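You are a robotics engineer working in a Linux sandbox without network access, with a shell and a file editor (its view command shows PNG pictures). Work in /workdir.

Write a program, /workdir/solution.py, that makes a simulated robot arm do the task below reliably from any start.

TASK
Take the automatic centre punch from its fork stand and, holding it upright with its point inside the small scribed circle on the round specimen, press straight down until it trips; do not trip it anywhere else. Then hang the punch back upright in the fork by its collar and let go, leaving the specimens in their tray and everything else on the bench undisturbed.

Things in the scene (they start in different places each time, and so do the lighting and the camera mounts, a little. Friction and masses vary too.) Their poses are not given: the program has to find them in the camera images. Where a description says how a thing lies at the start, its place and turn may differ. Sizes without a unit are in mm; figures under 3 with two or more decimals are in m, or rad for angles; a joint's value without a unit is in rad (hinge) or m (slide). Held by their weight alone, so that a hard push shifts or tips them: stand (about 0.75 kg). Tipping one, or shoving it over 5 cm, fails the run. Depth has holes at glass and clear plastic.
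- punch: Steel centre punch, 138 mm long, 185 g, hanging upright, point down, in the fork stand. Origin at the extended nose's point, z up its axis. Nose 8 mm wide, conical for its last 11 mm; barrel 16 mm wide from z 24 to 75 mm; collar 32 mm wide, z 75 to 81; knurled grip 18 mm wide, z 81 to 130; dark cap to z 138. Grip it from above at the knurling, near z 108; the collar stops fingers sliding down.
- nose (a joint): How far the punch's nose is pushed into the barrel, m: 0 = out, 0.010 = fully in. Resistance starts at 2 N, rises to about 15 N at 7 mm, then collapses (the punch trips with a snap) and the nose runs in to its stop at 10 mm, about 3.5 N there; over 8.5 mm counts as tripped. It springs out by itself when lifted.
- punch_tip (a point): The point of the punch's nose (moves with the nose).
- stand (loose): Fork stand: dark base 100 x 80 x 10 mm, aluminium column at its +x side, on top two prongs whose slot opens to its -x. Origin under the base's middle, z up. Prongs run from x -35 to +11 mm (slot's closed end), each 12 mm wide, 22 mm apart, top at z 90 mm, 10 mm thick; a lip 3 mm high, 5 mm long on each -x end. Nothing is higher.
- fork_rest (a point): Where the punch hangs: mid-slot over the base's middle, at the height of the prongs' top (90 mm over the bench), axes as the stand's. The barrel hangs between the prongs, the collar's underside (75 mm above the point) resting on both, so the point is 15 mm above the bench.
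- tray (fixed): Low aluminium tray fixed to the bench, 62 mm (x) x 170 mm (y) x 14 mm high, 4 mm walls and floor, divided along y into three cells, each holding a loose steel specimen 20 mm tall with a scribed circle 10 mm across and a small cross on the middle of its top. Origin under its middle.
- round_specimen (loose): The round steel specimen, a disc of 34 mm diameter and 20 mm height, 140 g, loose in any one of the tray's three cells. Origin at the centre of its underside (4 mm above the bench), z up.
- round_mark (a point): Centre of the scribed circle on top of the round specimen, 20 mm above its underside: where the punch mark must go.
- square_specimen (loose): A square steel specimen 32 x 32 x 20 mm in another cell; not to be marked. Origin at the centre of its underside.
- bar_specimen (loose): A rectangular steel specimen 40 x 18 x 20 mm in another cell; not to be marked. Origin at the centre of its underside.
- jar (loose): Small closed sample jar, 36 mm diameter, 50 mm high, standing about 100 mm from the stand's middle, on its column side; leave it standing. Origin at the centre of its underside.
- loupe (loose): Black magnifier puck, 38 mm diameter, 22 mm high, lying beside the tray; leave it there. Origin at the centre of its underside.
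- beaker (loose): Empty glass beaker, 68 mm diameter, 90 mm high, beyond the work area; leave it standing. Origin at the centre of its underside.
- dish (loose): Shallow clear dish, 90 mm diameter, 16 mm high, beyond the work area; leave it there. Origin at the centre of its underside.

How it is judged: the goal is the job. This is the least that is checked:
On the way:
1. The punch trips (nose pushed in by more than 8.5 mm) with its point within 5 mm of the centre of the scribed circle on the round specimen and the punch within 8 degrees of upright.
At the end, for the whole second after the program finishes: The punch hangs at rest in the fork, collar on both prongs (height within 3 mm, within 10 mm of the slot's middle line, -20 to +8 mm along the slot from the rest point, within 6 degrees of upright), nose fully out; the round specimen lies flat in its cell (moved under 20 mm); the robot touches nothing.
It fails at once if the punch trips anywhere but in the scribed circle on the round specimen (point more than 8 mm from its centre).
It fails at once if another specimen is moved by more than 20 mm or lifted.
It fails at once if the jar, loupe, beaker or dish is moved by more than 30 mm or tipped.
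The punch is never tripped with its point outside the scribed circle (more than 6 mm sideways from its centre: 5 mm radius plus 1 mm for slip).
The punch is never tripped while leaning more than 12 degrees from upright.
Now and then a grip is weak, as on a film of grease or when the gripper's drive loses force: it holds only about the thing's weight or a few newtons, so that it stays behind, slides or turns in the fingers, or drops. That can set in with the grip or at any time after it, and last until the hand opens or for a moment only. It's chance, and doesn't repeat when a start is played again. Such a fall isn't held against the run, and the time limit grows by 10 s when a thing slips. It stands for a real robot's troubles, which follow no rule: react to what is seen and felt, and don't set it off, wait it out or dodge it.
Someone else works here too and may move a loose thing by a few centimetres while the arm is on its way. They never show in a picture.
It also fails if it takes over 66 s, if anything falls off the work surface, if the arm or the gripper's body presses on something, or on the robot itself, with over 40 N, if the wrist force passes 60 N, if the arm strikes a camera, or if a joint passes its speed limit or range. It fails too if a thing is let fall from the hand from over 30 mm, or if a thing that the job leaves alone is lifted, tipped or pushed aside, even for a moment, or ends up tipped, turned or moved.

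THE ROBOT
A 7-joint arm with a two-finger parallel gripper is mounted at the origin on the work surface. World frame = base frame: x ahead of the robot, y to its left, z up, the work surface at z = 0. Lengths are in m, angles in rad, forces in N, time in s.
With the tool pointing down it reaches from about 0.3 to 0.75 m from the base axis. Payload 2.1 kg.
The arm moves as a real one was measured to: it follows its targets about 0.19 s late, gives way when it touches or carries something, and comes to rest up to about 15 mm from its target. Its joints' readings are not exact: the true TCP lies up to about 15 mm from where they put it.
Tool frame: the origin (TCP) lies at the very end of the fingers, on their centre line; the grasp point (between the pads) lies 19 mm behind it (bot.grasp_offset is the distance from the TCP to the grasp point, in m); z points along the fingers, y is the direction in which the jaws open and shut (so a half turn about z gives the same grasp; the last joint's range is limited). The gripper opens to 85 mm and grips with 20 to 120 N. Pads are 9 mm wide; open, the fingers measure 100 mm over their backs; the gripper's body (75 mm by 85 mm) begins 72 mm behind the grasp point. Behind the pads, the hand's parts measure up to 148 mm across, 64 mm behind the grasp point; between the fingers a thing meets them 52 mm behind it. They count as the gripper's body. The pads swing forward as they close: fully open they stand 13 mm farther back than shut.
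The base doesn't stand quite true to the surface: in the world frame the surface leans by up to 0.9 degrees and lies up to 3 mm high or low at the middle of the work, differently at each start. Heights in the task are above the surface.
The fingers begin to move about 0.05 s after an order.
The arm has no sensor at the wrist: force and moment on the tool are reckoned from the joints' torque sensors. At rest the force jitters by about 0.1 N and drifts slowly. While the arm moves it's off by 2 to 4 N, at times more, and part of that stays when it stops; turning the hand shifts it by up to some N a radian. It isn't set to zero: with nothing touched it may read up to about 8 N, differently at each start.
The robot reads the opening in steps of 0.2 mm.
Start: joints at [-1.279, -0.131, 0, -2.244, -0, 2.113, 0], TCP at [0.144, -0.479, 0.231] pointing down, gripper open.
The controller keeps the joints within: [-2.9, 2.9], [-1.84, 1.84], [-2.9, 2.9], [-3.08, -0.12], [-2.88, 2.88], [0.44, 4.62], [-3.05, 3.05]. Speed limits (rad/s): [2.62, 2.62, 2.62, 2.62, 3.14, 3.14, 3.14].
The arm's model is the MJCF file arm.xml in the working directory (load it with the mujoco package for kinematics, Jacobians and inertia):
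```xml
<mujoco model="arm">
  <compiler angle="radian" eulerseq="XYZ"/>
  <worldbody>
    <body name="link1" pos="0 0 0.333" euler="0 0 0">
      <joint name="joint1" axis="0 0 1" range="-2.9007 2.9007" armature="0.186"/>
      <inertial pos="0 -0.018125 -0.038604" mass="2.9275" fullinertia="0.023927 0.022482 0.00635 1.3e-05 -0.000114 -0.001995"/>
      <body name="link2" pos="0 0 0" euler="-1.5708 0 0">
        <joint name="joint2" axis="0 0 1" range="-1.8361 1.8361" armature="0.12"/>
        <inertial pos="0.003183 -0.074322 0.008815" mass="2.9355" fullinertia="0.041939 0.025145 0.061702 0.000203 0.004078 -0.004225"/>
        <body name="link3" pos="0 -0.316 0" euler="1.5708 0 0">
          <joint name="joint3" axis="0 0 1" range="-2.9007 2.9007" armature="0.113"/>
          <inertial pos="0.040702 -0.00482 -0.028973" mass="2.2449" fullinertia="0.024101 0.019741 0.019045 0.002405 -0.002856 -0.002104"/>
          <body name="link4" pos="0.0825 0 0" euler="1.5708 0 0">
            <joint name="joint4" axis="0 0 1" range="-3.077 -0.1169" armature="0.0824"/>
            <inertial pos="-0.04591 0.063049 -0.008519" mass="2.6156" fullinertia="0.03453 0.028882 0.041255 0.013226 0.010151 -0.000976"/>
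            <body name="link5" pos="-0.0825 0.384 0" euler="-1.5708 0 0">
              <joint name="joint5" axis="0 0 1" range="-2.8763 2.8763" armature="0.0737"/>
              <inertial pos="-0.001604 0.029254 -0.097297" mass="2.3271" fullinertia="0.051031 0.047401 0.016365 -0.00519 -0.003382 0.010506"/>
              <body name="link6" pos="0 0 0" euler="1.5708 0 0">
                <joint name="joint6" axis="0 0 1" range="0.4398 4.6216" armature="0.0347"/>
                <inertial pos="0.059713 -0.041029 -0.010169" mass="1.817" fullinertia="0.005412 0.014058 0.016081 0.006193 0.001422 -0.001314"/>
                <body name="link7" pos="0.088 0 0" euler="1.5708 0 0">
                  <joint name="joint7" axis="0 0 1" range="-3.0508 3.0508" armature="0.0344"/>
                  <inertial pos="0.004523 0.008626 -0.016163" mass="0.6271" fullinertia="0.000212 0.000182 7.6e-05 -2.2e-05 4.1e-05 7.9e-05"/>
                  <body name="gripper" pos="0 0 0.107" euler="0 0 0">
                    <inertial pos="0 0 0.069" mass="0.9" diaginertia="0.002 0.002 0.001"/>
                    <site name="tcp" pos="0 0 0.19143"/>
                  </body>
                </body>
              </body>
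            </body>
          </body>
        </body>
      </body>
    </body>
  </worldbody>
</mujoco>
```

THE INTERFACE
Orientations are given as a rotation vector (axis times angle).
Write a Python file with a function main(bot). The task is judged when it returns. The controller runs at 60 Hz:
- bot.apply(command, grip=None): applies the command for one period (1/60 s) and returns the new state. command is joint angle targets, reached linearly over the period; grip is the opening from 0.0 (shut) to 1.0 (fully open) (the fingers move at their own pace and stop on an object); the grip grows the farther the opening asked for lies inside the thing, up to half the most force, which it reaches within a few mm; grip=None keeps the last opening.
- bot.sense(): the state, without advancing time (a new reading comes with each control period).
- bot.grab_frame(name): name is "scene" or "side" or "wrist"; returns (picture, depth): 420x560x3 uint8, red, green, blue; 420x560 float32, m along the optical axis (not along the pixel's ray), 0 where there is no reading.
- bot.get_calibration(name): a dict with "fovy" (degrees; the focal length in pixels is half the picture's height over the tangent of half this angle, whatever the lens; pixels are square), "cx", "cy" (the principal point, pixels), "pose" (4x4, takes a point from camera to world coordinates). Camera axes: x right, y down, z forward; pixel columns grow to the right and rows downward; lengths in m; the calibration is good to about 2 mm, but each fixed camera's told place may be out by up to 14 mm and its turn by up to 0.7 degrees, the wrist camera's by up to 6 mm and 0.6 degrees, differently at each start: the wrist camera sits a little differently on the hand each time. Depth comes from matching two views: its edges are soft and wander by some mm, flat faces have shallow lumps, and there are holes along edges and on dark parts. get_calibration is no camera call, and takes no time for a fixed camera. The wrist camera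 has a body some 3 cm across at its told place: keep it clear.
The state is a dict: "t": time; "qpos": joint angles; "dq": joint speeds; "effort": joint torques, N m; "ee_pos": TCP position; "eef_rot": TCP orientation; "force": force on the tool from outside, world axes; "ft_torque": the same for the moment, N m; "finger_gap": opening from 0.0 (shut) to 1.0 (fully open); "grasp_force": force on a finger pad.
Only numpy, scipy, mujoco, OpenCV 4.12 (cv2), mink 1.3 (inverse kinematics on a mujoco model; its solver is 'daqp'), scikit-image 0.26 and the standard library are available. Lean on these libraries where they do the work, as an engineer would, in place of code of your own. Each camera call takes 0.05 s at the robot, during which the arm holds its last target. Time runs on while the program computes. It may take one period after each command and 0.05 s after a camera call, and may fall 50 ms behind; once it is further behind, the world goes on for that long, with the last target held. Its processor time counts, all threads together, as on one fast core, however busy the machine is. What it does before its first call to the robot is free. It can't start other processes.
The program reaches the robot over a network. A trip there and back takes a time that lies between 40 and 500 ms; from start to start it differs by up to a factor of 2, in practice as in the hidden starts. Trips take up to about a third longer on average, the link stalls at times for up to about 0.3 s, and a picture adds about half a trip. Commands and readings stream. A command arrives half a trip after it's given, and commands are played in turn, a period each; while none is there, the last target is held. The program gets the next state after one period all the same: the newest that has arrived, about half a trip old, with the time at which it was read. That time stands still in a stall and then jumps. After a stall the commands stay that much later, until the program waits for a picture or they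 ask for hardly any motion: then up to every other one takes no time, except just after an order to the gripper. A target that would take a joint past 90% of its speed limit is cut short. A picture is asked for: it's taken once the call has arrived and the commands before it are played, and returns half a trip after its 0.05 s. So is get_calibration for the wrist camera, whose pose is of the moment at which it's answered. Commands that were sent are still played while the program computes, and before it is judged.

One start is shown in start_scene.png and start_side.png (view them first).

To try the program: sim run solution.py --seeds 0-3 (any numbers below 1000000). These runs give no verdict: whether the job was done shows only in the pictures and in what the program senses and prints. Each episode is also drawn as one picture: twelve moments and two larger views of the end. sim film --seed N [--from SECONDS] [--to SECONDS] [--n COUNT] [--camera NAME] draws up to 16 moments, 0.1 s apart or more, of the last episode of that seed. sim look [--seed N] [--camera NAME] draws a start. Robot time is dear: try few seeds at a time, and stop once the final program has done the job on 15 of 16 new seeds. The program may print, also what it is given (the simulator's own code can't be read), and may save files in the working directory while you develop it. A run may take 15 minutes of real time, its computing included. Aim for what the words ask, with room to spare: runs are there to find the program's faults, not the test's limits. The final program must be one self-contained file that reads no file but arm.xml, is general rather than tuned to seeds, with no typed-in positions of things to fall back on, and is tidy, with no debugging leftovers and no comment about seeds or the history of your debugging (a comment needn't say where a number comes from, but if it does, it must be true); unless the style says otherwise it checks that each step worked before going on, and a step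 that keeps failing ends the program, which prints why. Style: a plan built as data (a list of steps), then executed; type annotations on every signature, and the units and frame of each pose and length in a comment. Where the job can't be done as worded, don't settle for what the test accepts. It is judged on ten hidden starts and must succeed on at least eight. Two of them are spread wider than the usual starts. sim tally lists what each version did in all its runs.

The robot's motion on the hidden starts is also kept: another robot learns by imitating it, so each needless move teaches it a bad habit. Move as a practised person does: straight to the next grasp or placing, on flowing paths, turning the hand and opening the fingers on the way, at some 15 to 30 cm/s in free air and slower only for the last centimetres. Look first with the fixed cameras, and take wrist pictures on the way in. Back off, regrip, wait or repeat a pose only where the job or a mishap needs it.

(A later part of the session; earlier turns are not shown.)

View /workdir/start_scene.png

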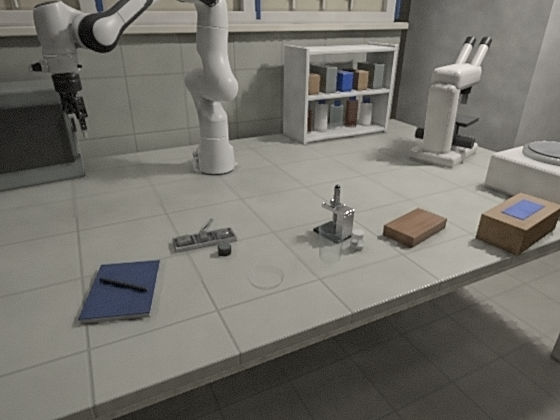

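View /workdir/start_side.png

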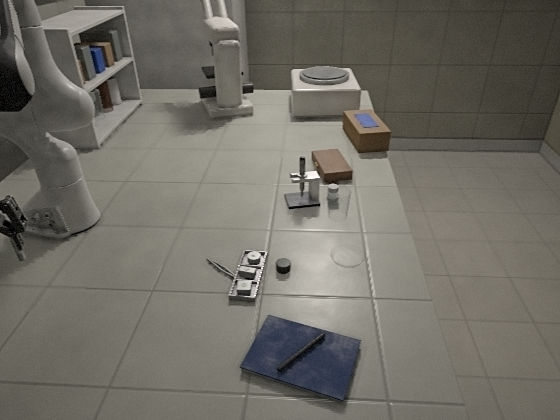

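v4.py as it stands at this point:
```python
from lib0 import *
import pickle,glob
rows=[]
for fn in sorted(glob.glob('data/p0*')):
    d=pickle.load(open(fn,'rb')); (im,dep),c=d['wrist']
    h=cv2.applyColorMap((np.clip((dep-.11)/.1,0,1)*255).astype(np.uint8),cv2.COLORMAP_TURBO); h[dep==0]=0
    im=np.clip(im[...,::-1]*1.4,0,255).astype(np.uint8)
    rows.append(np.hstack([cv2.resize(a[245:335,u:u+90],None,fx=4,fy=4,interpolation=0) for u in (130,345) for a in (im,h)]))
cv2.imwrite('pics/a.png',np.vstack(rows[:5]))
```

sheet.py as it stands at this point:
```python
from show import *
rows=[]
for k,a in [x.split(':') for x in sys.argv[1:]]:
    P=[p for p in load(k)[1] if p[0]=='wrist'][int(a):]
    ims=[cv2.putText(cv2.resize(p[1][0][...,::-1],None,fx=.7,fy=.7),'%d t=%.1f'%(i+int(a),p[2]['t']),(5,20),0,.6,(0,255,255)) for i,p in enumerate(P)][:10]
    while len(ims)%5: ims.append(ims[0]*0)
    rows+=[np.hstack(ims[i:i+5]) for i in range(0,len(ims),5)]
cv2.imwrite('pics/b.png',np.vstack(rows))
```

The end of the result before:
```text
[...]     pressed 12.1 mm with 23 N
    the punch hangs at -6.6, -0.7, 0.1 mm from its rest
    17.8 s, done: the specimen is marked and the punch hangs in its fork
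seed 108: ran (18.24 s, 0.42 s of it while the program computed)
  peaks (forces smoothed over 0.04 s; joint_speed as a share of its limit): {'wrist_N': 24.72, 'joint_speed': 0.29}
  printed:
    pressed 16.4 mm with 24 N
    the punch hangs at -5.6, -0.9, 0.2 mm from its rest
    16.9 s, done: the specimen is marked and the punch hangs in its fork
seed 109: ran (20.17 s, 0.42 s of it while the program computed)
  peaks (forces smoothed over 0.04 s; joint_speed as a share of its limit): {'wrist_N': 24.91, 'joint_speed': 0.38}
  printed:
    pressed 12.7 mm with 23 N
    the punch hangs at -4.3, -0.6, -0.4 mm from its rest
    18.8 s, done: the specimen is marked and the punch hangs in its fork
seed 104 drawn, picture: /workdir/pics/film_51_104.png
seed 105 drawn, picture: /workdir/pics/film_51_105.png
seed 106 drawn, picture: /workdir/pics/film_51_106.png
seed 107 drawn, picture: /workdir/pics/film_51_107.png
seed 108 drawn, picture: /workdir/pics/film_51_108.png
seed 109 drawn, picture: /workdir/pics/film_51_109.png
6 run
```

```bash
cd /workdir && sim film --seed 108 --from 9.5 --to 13.5 --n 12 --camera wrist; sim run solution.py --seeds 110-115
```

```text
picture: /workdir/pics/part_2_108.png
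seed 110: ran (18.96 s, 0.46 s of it while the program computed)
  peaks (forces smoothed over 0.04 s; joint_speed as a share of its limit): {'wrist_N': 28.19, 'joint_speed': 0.33}
  printed:
    pressed 12.3 mm with 23 N
    the punch hangs at -4.4, 0.5, -0.1 mm from its rest
    17.6 s, done: the specimen is marked and the punch hangs in its fork
seed 111: ran (20.36 s, 0.36 s of it while the program computed)
  peaks (forces smoothed over 0.04 s; joint_speed as a share of its limit): {'wrist_N': 24.93, 'joint_speed': 0.31}
  printed:
    pressed 12.6 mm with 23 N
    the punch hangs at -7.4, -0.8, -0.2 mm from its rest
    19.0 s, done: the specimen is marked and the punch hangs in its fork
seed 112: ran (18.46 s, 0.43 s of it while the program computed)
  peaks (forces smoothed over 0.04 s; joint_speed as a share of its limit): {'wrist_N': 23.5, 'joint_speed': 0.36}
  printed:
    pressed 12.9 mm with 22 N
    the punch hangs at -4.1, 0.2, -0.3 mm from its rest
    17.1 s, done: the specimen is marked and the punch hangs in its fork
seed 113: ran (21.66 s, 0.48 s of it while the program computed)
  peaks (forces smoothed over 0.04 s; joint_speed as a share of its limit): {'wrist_N': 25.94, 'joint_speed': 0.32}
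  printed:
    pressed 12.3 mm with 22 N
    the punch hangs at -3.6, -0.2, 0.0 mm from its rest
    20.3 s, done: the specimen is marked and the punch hangs in its fork
seed 114: ran (18.19 s, 0.52 s of it while the program computed)
  peaks (forces smoothed over 0.04 s; joint_speed as a share of its limit): {'wrist_N': 24.89, 'joint_speed': 0.3}
  printed:
    pressed 12.8 mm with 23 N
    the punch hangs at -3.7, -0.1, -0.2 mm from its rest
    16.8 s, done: the specimen is marked and the punch hangs in its fork
seed 115: ran (18.75 s, 0.45 s of it while the program computed)
  peaks (forces smoothed over 0.04 s; joint_speed as a share of its limit): {'wrist_N': 25.56, 'joint_speed': 0.29}
  printed:
    pressed 12.8 mm with 24 N
    the punch hangs at -4.2, -0.8, -0.3 mm from its rest
    17.4 s, done: the specimen is marked and the punch hangs in its fork
seed 110 drawn, picture: /workdir/pics/film_57_110.png
seed 111 drawn, picture: /workdir/pics/film_57_111.png
seed 112 drawn, picture: /workdir/pics/film_57_112.png
seed 113 drawn, picture: /workdir/pics/film_57_113.png
seed 114 drawn, picture: /workdir/pics/film_57_114.png
seed 115 drawn, picture: /workdir/pics/film_57_115.png
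6 run
```

View /workdir/pics/part_2_108.png

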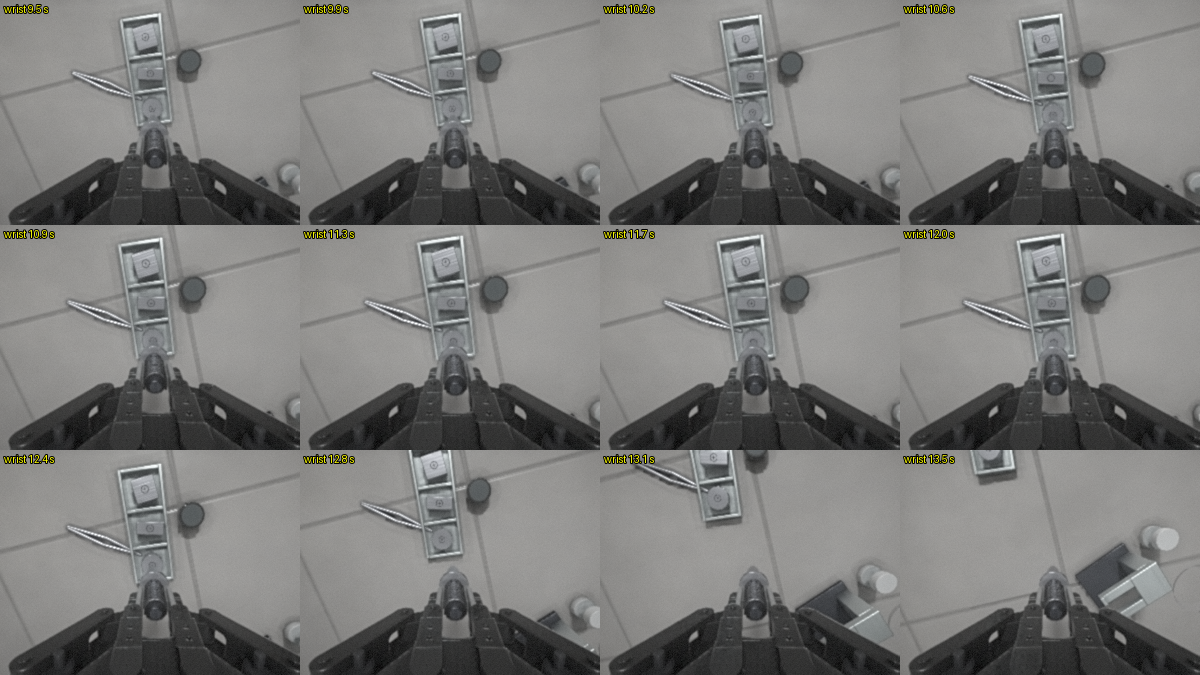

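```bash
cd /workdir && cat > fin.py <<'E'
import subprocess,cv2,glob,numpy as np,re
T={100:22.1,101:18.1,102:17.5,103:18.1,104:17.5,105:18.2,106:19.3,107:17.8,108:16.9,109:18.8,110:17.6,111:19.0,112:17.1,113:20.3,114:16.8,115:17.4}
A=[];B=[]
for s,t in T.items():
    o=subprocess.run(f"sim film --seed {s} --from {t-6.0:.1f} --to {t-5.4:.1f} --n 2 --camera wrist",shell=True,capture_output=True,text=True).stdout
    im=cv2.imread(re.search(r'/workdir\S+png',o).group(0)); 
    if s==100: print(im.shape)
    h=im.shape[0]; w=h*4//3
    c=im[int(h*.25):int(h*.75),int(w*.31):int(w*.69)]
    c=cv2.resize(c,(300,300),interpolation=cv2.INTER_CUBIC); cv2.putText(c,str(s),(5,20),0,.6,(0,255,255),2); A.append(c)
    f=cv2.imread(sorted(glob.glob(f'pics/film_*_{s}.png'))[-1])
    e=cv2.resize(f[675+120:675+370,700:1080],(380,250)); cv2.putText(e,str(s),(5,20),0,.6,(0,255,255),2); B.append(e)
g=lambda L:np.vstack([np.hstack(L[i:i+4]) for i in range(0,16,4)])
cv2.imwrite('pics/a.png',g(A));cv2.imwrite('pics/b.png',g(B))
E
python fin.py; sim tally | tail -25
```

```text
(450, 1200, 3)
versions 1-4: 16 runs
version 5, d1.py: 2 runs, on seeds 6-7; peak wrist force 34 N, highest fall 46 mm, largest shift of a thing to be left alone 62 mm
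version 6, d2.py: 1 runs, on seeds 8; peak wrist force 24 N, highest fall 0 mm, largest shift of a thing to be left alone 0 mm
version 7, d3.py: 1 runs, on seeds 9; peak wrist force 25 N, highest fall 28 mm, largest shift of a thing to be left alone 31 mm
version 8, d1.py: 2 runs, on seeds 6-7; peak wrist force 5 N, highest fall 34 mm, largest shift of a thing to be left alone 18 mm
version 9, d3.py: 1 runs, on seeds 9; peak wrist force 25 N, highest fall 36 mm, largest shift of a thing to be left alone 0 mm
version 10, d1.py: 2 runs, on seeds 6-7; peak wrist force 27 N, highest fall 50 mm, largest shift of a thing to be left alone 0 mm
version 11, d3.py: 1 runs, on seeds 9; peak wrist force 26 N, highest fall 41 mm, largest shift of a thing to be left alone 0 mm
version 12, d1.py: 3 runs, on seeds 10-12; peak wrist force 26 N, highest fall 92 mm, largest shift of a thing to be left alone 0 mm
version 13, dev.py: 6 runs, on seeds 20-25; peak wrist force 26 N, highest fall 0 mm, largest shift of a thing to be left alone 0 mm
version 14, dev.py: 4 runs, on seeds 21-24; peak wrist force 25 N, highest fall 0 mm, largest shift of a thing to be left alone 0 mm
version 15, d1.py: 2 runs, on seeds 30-31; peak wrist force 26 N, highest fall 32 mm, largest shift of a thing to be left alone 18 mm
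version 16, solution.py as it stands: 16 runs, on seeds 100-115; peak wrist force 28 N, highest fall 0 mm, largest shift of a thing to be left alone 4 mm
```

View /workdir/pics/a.png

View /workdir/pics/b.png

```bash
cd /workdir && sim tally --help 2>&1 | head -20; sim --help 2>&1 | head -30
```

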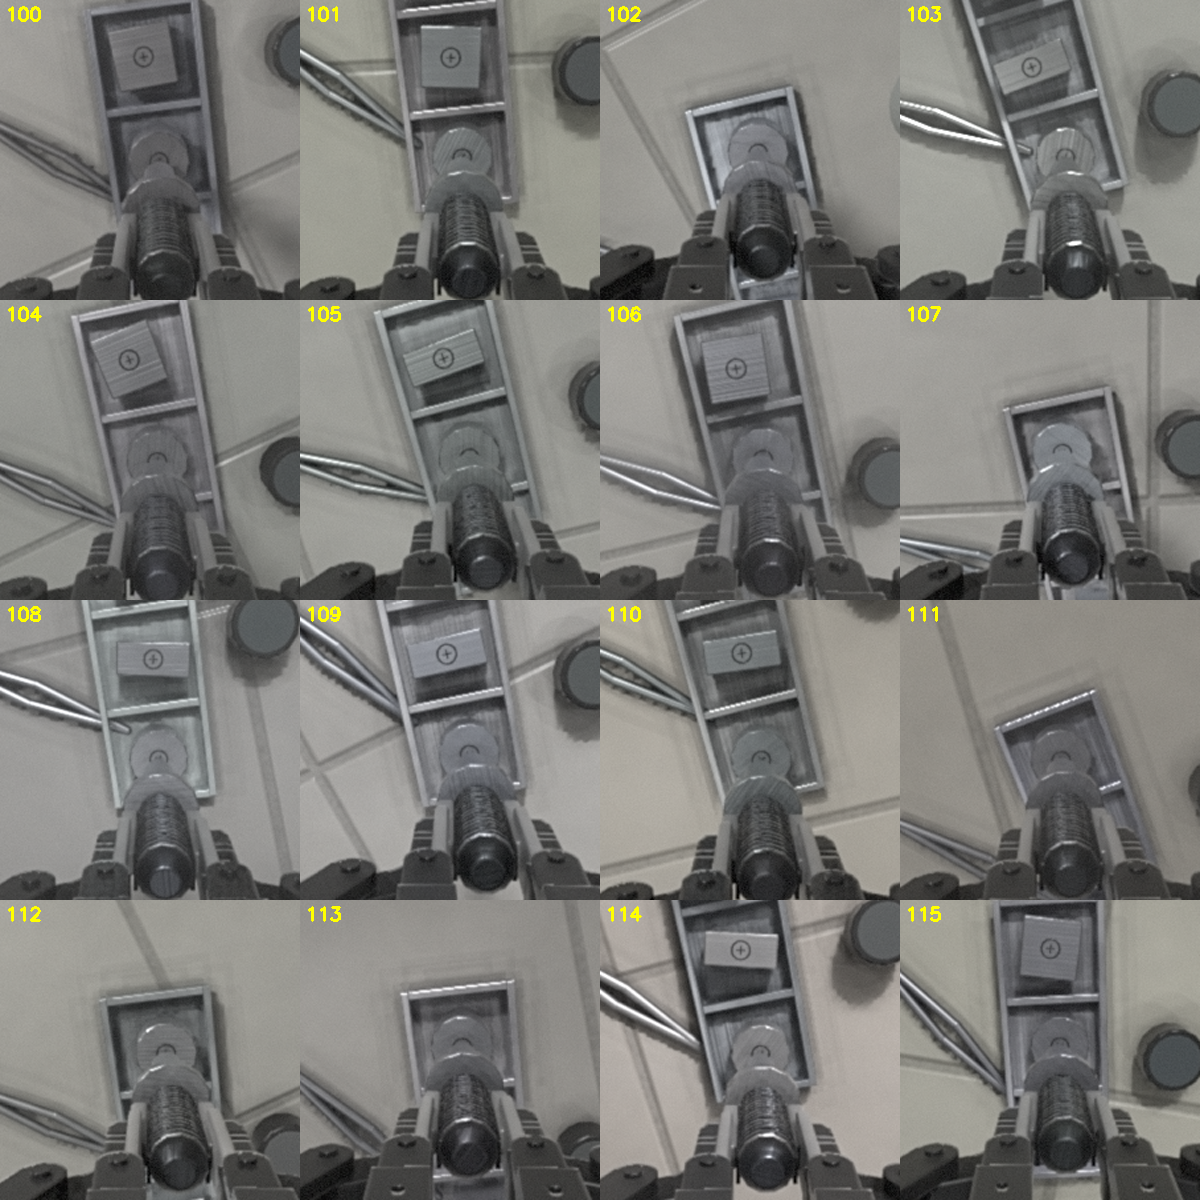

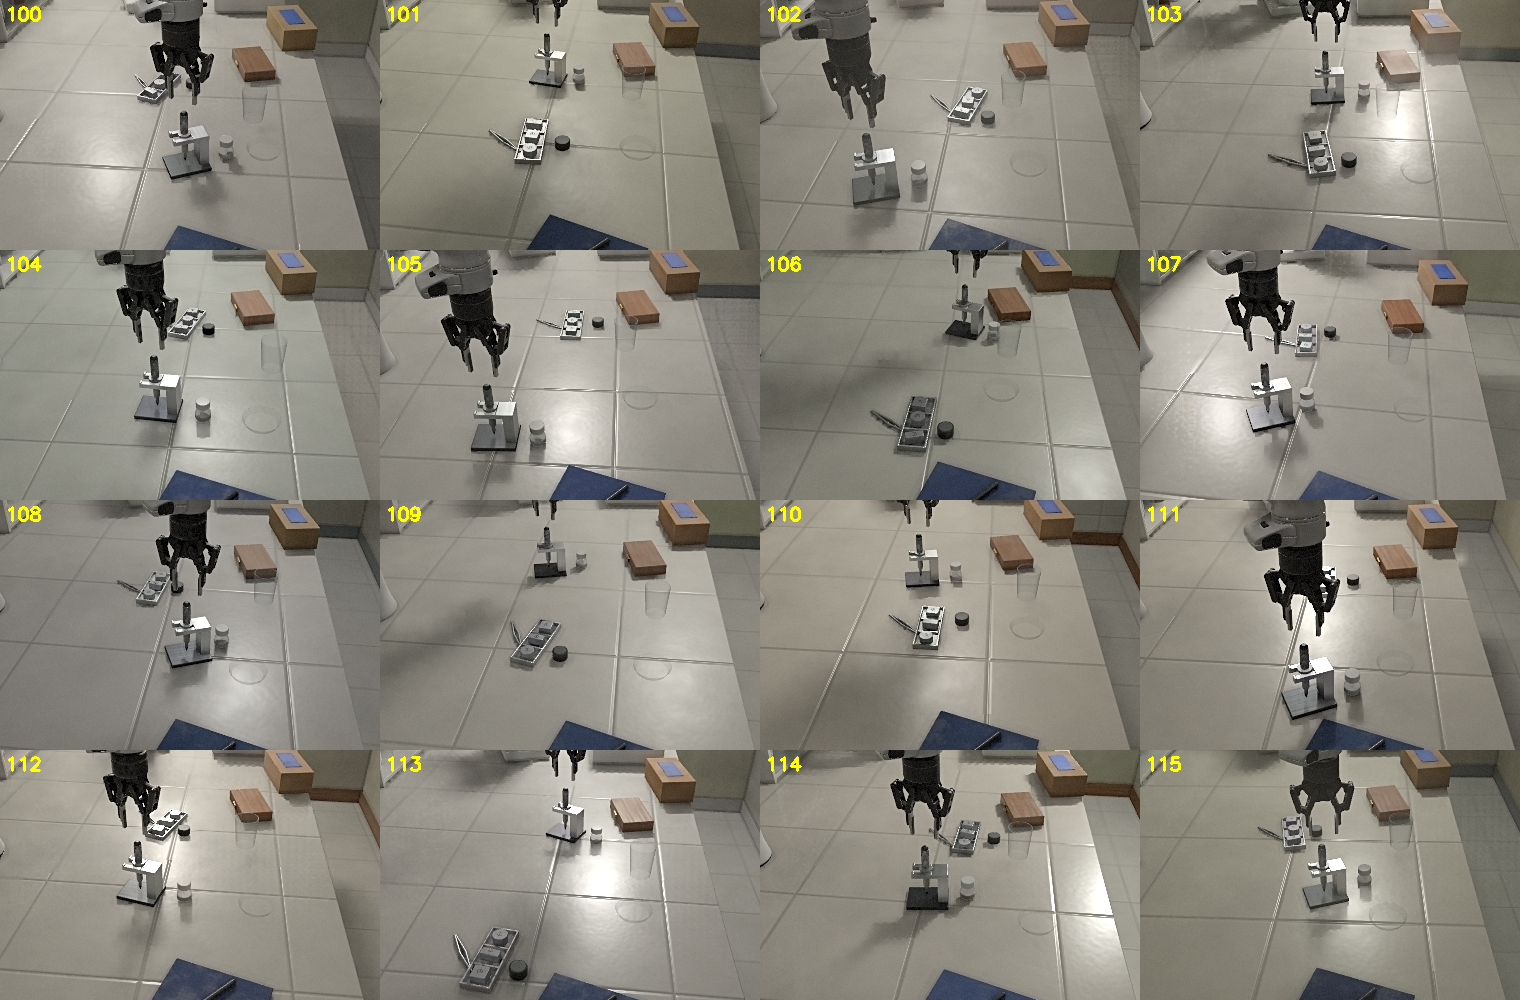

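```text
usage: sim tally [-h] [program]

positional arguments:
  program

options:
  -h, --help  show this help message and exit
usage: sim [-h] {run,look,film,tally} ...

positional arguments:
  {run,look,film,tally}

options:
  -h, --help            show this help message and exit
```

```bash
cd /workdir && cat > dif.py <<'E'
import subprocess,cv2,glob,numpy as np,re,sys
T={100:23.5,101:19.4,102:18.8,103:19.5,104:18.8,105:19.5,106:20.6,107:19.1,108:18.2,109:20.1,110:18.9,111:20.3,112:18.4,113:21.6,114:18.1,115:18.7}
B=[]
for s,t in T.items():
    o=subprocess.run(f"sim film --seed {s} --from 0 --to {t:.1f} --n 2 --camera side",shell=True,capture_output=True,text=True).stdout
    im=cv2.imread(re.search(r'/workdir\S+png',o).group(0)); cv2.imwrite(f'pics/se_{s}.png',im)
    a,b=[cv2.GaussianBlur(cv2.cvtColor(im[:,i*600:i*600+600],cv2.COLOR_BGR2GRAY).astype(np.float32),(0,0),.7) for i in (0,1)]
    n=lambda x:x/cv2.GaussianBlur(x,(0,0),8)
    d=np.clip(128+250*(n(b)-n(a)),0,255).astype(np.uint8)[130:380,130:430]
    e=cv2.resize(d,(420,350)); cv2.putText(e,str(s),(5,20),0,.6,255,2); B.append(e)
g=lambda L:np.vstack([np.hstack(L[i:i+4]) for i in range(0,16,4)])
cv2.imwrite('pics/b.png',g(B))
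E
python dif.py; sim tally solution.py
```

View /workdir/pics/b.png

```text
versions 1-4: 16 runs
version 5, d1.py: 2 runs, on seeds 6-7; peak wrist force 34 N, highest fall 46 mm, largest shift of a thing to be left alone 62 mm
version 6, d2.py: 1 runs, on seeds 8; peak wrist force 24 N, highest fall 0 mm, largest shift of a thing to be left alone 0 mm
version 7, d3.py: 1 runs, on seeds 9; peak wrist force 25 N, highest fall 28 mm, largest shift of a thing to be left alone 31 mm
version 8, d1.py: 2 runs, on seeds 6-7; peak wrist force 5 N, highest fall 34 mm, largest shift of a thing to be left alone 18 mm
version 9, d3.py: 1 runs, on seeds 9; peak wrist force 25 N, highest fall 36 mm, largest shift of a thing to be left alone 0 mm
version 10, d1.py: 2 runs, on seeds 6-7; peak wrist force 27 N, highest fall 50 mm, largest shift of a thing to be left alone 0 mm
version 11, d3.py: 1 runs, on seeds 9; peak wrist force 26 N, highest fall 41 mm, largest shift of a thing to be left alone 0 mm
version 12, d1.py: 3 runs, on seeds 10-12; peak wrist force 26 N, highest fall 92 mm, largest shift of a thing to be left alone 0 mm
version 13, dev.py: 6 runs, on seeds 20-25; peak wrist force 26 N, highest fall 0 mm, largest shift of a thing to be left alone 0 mm
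version 14, dev.py: 4 runs, on seeds 21-24; peak wrist force 25 N, highest fall 0 mm, largest shift of a thing to be left alone 0 mm
version 15, d1.py: 2 runs, on seeds 30-31; peak wrist force 26 N, highest fall 32 mm, largest shift of a thing to be left alone 18 mm
version 16, solution.py as it stands: 16 runs, on seeds 100-115; peak wrist force 28 N, highest fall 0 mm, largest shift of a thing to be left alone 4 mm
```

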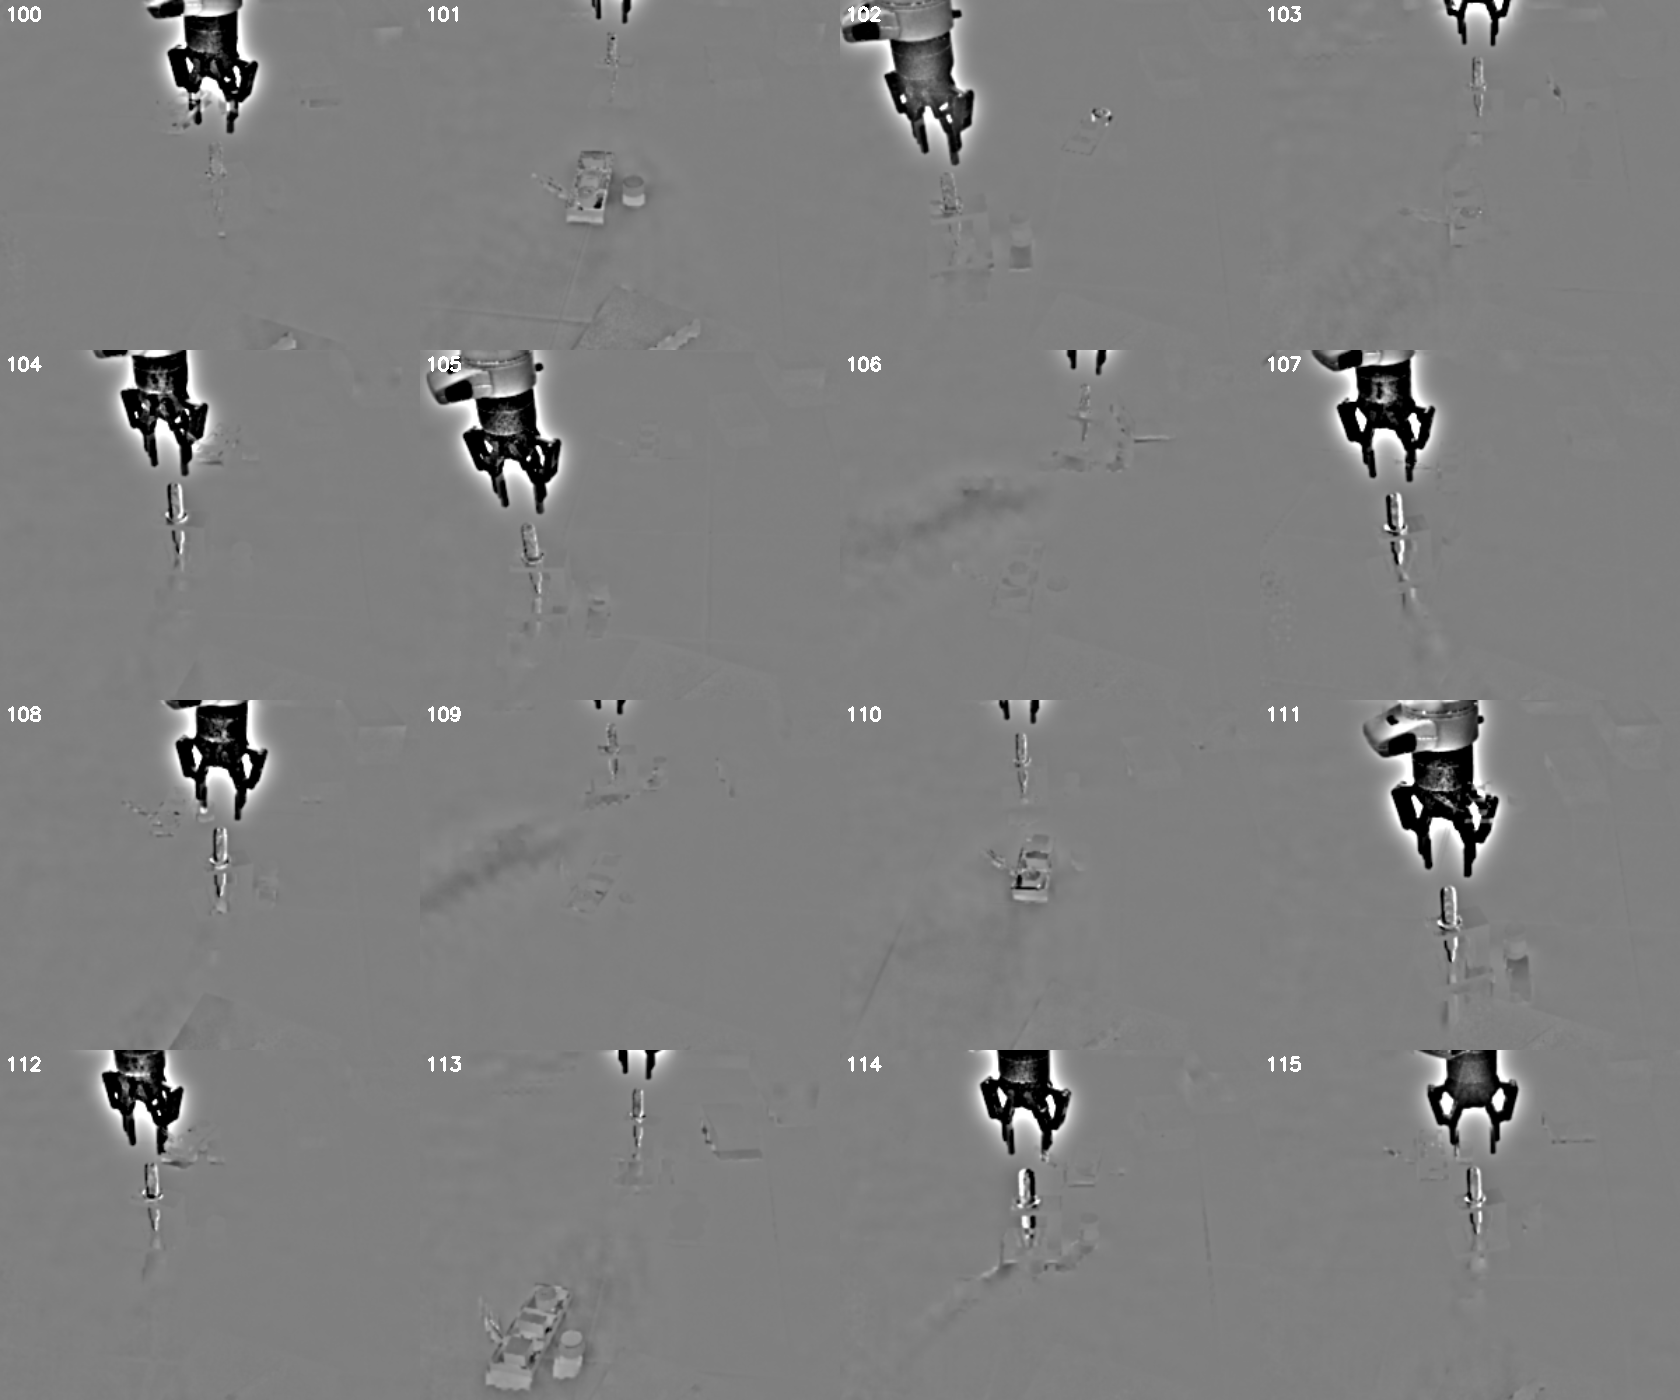

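```bash
cd /workdir && cat > z.py <<'E'
import subprocess,cv2,numpy as np,re,sys
s=int(sys.argv[1]); ts=np.arange(float(sys.argv[2]),float(sys.argv[3]),2*float(sys.argv[4])); L=[]
for t in ts:
    t2=t+float(sys.argv[4])
    o=subprocess.run(f"sim film --seed {s} --from {t:.2f} --to {t2:.2f} --n 2 --camera {sys.argv[5]}",shell=True,capture_output=True,text=True).stdout
    im=cv2.imread(re.search(r'/workdir\S+png',o).group(0))
    x,y,w=map(int,sys.argv[6:9])
    for i,tt in enumerate((t,t2)):
        c=cv2.resize(im[y:y+w,i*600+x:i*600+x+w],(300,300),interpolation=cv2.INTER_CUBIC); cv2.putText(c,f"{tt:.1f}",(5,20),0,.6,(0,255,255),2); L.append(c)
L+= [L[0]*0]*(-len(L)%4)
cv2.imwrite('pics/a.png',np.vstack([np.hstack(L[i:i+4]) for i in range(0,len(L),4)]))
E
python z.py 102 7.5 13.8 0.4 wrist 220 130 170
```

View /workdir/pics/a.png

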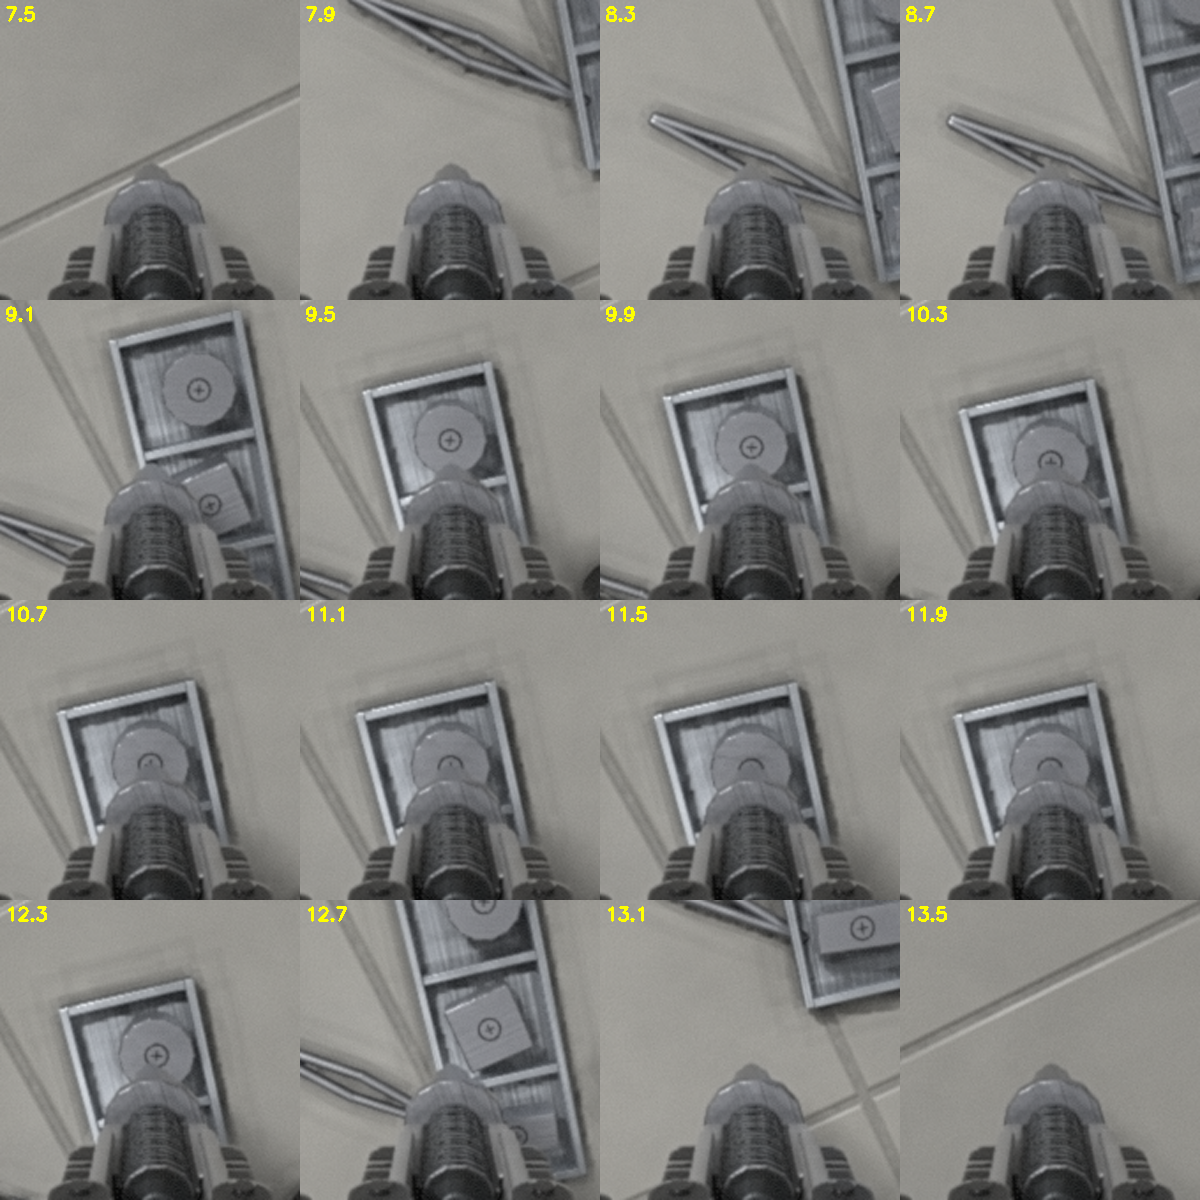

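```bash
cd /workdir && python z.py 102 11.4 12.55 0.1 wrist 240 160 120; cat rec.py; cat show.py; ls -t data | head -14
```

View /workdir/pics/a.png

```text

import pickle as _pk, time as _tm, traceback as _tb
np.set_printoptions(precision=4,suppress=True,linewidth=200)
_main=main; _arms=[]; _init=Arm.__init__
def _i(self,bot): _init(self,bot); _arms.append(self)
Arm.__init__=_i
class _Rec:
    def __init__(s,b): s.b=b; s.grasp_offset=b.grasp_offset; s.log=[]; s.pics=[]; s.cal={}; s.hook=None
    def sense(s): return s.b.sense()
    def get_calibration(s,n): s.cal[n]=s.b.get_calibration(n); return s.cal[n]
    def apply(s,q,grip=None):
        if s.hook: grip=s.hook(s,grip)
        st=s.b.apply(q,grip); a=_arms[-1]; s.log.append((q,grip,st,a.goal,a.trims[-1],a.push.copy(),a.joints[-1],a.heading.copy())); return st
    def grab_frame(s,n):
        f=s.b.grab_frame(n); s.pics.append((n,f,s.b.sense(),len(s.log))); return f
_HOOK=None
def main(bot):
    r=_Rec(bot); r.hook=_HOOK
    try: _main(r)
    except Exception: _tb.print_exc(file=__import__('sys').stdout)
    fn='data/r_%d_%04d.pkl'%(_tm.time(),int(r.cal['scene']['pose'][0,3]*1e5)%10000); print(fn,'t=%.1f'%bot.sense()['t'])
    _pk.dump((r.log,r.pics,r.cal),open(fn,'wb'))
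import pickle,sys,glob
from t import *
from plot import plot
def load(k): return pickle.load(open(sorted(glob.glob('data/r_*%s*'%k))[-1],'rb'))
def curves(k):
    log,pics,cal=load(k); t=np.array([l[2]['t'] for l in log]); G=np.array([l[3][:3,3] for l in log]); p=np.array([l[2]['ee_pos'] for l in log])
    E=[]
    for i in range(len(log)):
        w=G[max(0,i-16):i+1]; e=p[i]-w; E.append(e[np.argmin(np.linalg.norm(e,axis=1))])
    return [(k+' path err mm',t,np.array(E)*1e3),('z, goal z',t,np.c_[p[:,2],G[:,2]]*1e3),('F, push',t,[[*l[2]['force'],-l[5][2]] for l in log]),('gap mm, grasp N',t,[[l[2]['finger_gap']*85,l[2]['grasp_force']] for l in log]),('trim',t,[l[4] for l in log])]
if __name__=='__main__':
    plot(sum([curves(k) for k in sys.argv[1:]],[]),'pics/a.png',1800,190)
    rows=[]
    for k in sys.argv[1:]:
        ims=[p[1][0][...,::-1] for p in load(k)[1] if p[0]=='wrist'][1:]
        ims=[cv2.resize(i[90:380,130:440],None,fx=1.25,fy=1.25) for i in ims]
        while len(ims)%5: ims.append(ims[0]*0)
        rows+=[np.hstack(ims[i:i+5]) for i in range(0,len(ims),5)]
    cv2.imwrite('pics/b.png',np.vstack(rows))
r_1799215591_7472.pkl
r_1799215590_7366.pkl
r_1799215395_8848.pkl
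r_1799215394_7555.pkl
r_1799215393_8347.pkl
r_1799215393_8526.pkl
r_1799215302_8769.pkl
r_1799215301_8526.pkl
r_1799215282_8174.pkl
r_1799215280_8848.pkl
r_1799215279_7555.pkl
r_1799215278_8347.pkl
r_1799215144_8576.pkl
r_1799215143_6676.pkl
```

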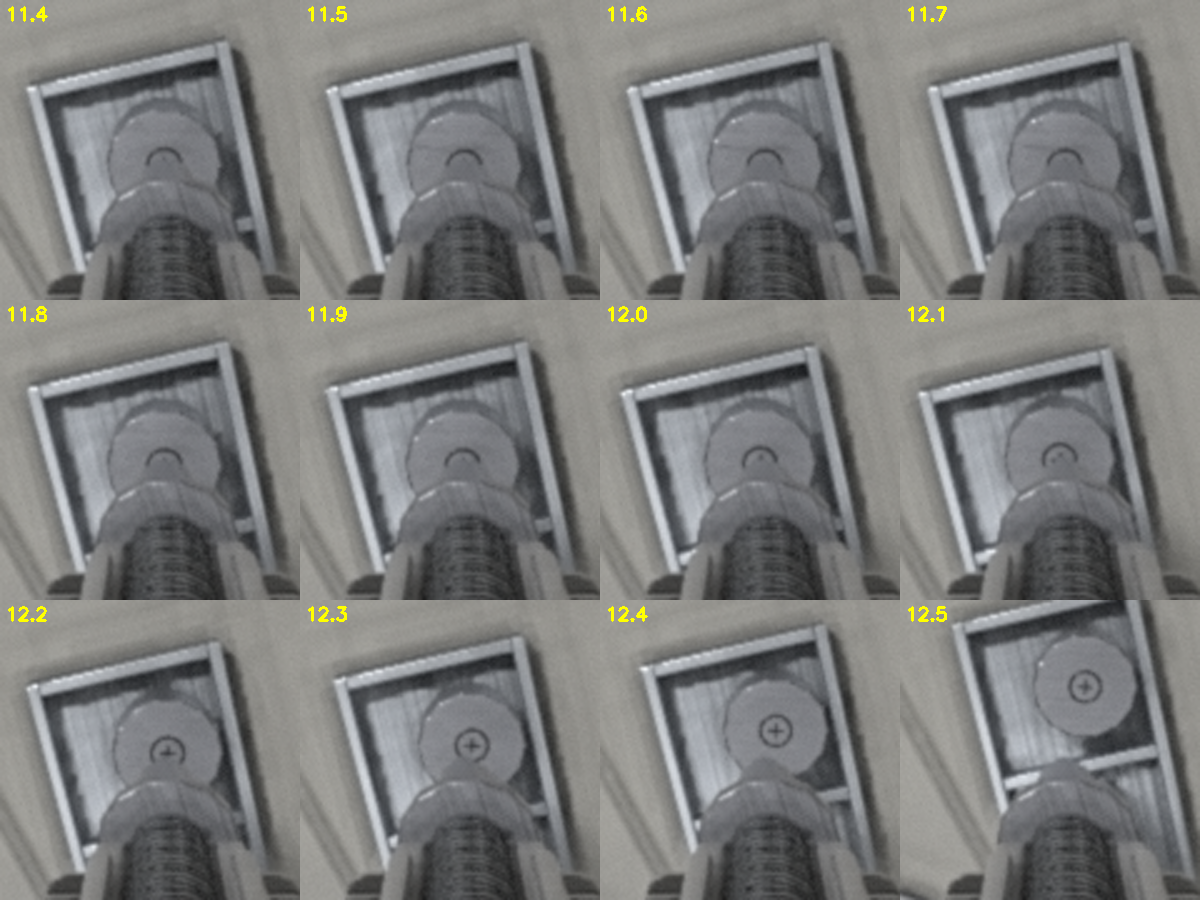

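```bash
cd /workdir && cat > v21.py <<'E'
import pickle,glob,sys,numpy as np
from scipy.spatial.transform import Rotation as R
np.set_printoptions(precision=1,suppress=True,linewidth=220)
for f in sorted(glob.glob('data/r_*'))[-int(sys.argv[1]):]:
    log,pics,cal=pickle.load(open(f,'rb'))
    push=np.array([l[5][2] for l in log]); i=push.argmin()
    if push[i]>-15: continue
    tip=np.array([0,0,.089]); 
    P=np.array([l[2]['ee_pos']+R.from_rotvec(l[2]['eef_rot']).apply(tip) for l in log])*1e3
    G=np.array([l[3][:3,3]+l[3][:3,:3]@tip for l in log])*1e3
    F=np.array([l[2]['force'] for l in log])
    j=i+np.argmax(push[i:]>1.7)
    z0=P[i:j+15,2].argmin()+i
    a=np.radians(np.degrees(np.arctan2(P[z0,1],P[z0,0]))); M=R.from_euler('z',-a).as_matrix()
    o=P[z0]; P=(P-o)@M.T; G=(G-o)@M.T
    s=f[-8:-4]+' pre %s goal %s|'%(P[i-75,:2],G[j,:2])
    for h in (2,4,6,8,10,12,14,18):
        k=z0+np.argmax(P[z0:,2]>h); s+=' %d:%s'%(h,P[k,:2])
    print(s,'dF',((F[z0]-F[i-80])@M.T)[:2], 'ticks',z0+np.argmax(P[z0:,2]>12)-j)
E
python v21.py 12
```

```text
8347 pre [ 0.7 -0.7] goal [ 1.2 -0.3]| 2:[ 0.9 -0.1] 4:[ 1.9 -0.1] 6:[ 1.8 -0. ] 8:[ 1.7 -0.1] 10:[ 1.7 -0.1] 12:[ 1.7 -0.1] 14:[ 1.8 -0.1] 18:[ 2.  -0.1] dF [-1.8  0.2] ticks 23
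7555 pre [ 1.1 -0.1] goal [ 1.2 -0.1]| 2:[ 1. -0.] 4:[ 1.8 -0.1] 6:[ 1.8 -0.1] 8:[ 1.8 -0.1] 10:[ 1.8 -0.2] 12:[ 1.8 -0.2] 14:[ 2.  -0.3] 18:[ 2.1 -0.3] dF [-1.5  0.5] ticks 21
8848 pre [1.  0.4] goal [ 0.8 -0.1]| 2:[ 1. -0.] 4:[ 1.7 -0. ] 6:[ 1.6 -0. ] 8:[ 1.5 -0. ] 10:[ 1.5 -0. ] 12:[ 1.5 -0. ] 14:[ 1.7 -0.1] 18:[ 1.8 -0.1] dF [-3.  -1.3] ticks 23
8174 pre [0.7 0.4] goal [ 1.1 -0.8]| 2:[1.1 0. ] 4:[1.7 0. ] 6:[ 1.7 -0. ] 8:[ 1.6 -0.1] 10:[ 1.6 -0.1] 12:[ 1.6 -0.1] 14:[ 1.7 -0. ] 18:[1.9 0.1] dF [-3.1  1.5] ticks 23
8526 pre [ 0.9 -0.6] goal [ 1.4 -0.6]| 2:[1.6 0.1] 4:[ 2.  -0.1] 6:[ 2.1 -0.1] 8:[ 2.2 -0.2] 10:[ 2.3 -0.2] 12:[ 2.5 -0.2] 14:[ 2.6 -0.2] 18:[ 2.7 -0.2] dF [-1.  -0.3] ticks 21
8769 pre [ 1.2 -0.4] goal [1.3 0. ]| 2:[ 1.5 -0.1] 4:[ 2.  -0.1] 6:[ 2.2 -0. ] 8:[ 2.3 -0. ] 10:[ 2.4 -0. ] 12:[ 2.6 -0.1] 14:[ 2.8 -0.1] 18:[ 3. -0.] dF [-0.8 -0.5] ticks 22
8347 pre [ 0.8 -0.1] goal [ 1.2 -0.4]| 2:[ 0.8 -0. ] 4:[ 1.7 -0.1] 6:[1.8 0. ] 8:[ 1.6 -0.1] 10:[ 1.6 -0.1] 12:[ 1.6 -0.1] 14:[ 1.7 -0.1] 18:[ 1.9 -0.1] dF [-2.1  0.4] ticks 23
8526 pre [ 0.8 -0.5] goal [1.4 0.1]| 2:[1.5 0. ] 4:[2.  0.1] 6:[2.1 0.1] 8:[2.2 0.1] 10:[2.4 0.1] 12:[2.5 0.1] 14:[2.7 0.1] 18:[2.9 0.2] dF [-0.1  0.1] ticks 21
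7555 pre [ 1.2 -0.2] goal [ 1.3 -0.4]| 2:[ 1.1 -0. ] 4:[ 1.7 -0. ] 6:[ 1.8 -0.1] 8:[ 1.8 -0.1] 10:[ 1.8 -0.2] 12:[ 1.8 -0.2] 14:[ 2.  -0.3] 18:[ 2.2 -0.4] dF [-2.3  0.3] ticks 22
8848 pre [ 1.  -0.1] goal [ 1.  -0.5]| 2:[ 0.9 -0. ] 4:[ 1.6 -0. ] 6:[ 1.6 -0. ] 8:[ 1.5 -0.1] 10:[ 1.5 -0.1] 12:[ 1.5 -0.1] 14:[ 1.6 -0.1] 18:[ 1.9 -0.1] dF [-3.6 -0.7] ticks 23
7366 pre [ 1.  -0.1] goal [ 1.3 -0.2]| 2:[ 1.1 -0. ] 4:[ 1.7 -0. ] 6:[ 1.6 -0. ] 8:[ 1.6 -0. ] 10:[1.7 0. ] 12:[ 1.8 -0. ] 14:[ 1.8 -0. ] 18:[ 2.1 -0.1] dF [0.6 0.9] ticks 22
7472 pre [ 0.7 -0.2] goal [1.4 0. ]| 2:[1.1 0. ] 4:[1.8 0.1] 6:[1.9 0.1] 8:[1.8 0.1] 10:[1.8 0.1] 12:[1.8 0.4] 14:[1.8 0.4] 18:[1.8 0.4] dF [-1.7 -0.5] ticks 30
```

```bash
cd /workdir && python z.py 102 10.6 12.55 0.125 side 292 188 50; cp pics/a.png pics/c.png; python - <<'E'
import cv2,numpy as np
im=cv2.imread('/workdir/pics/se_102.png')
cv2.imwrite('/workdir/pics/b.png',np.hstack([cv2.resize(im[185:255,i*600+280:i*600+350],(600,600),interpolation=cv2.INTER_CUBIC) for i in (0,1)]))
E
```

View /workdir/pics/c.png

View /workdir/pics/b.png

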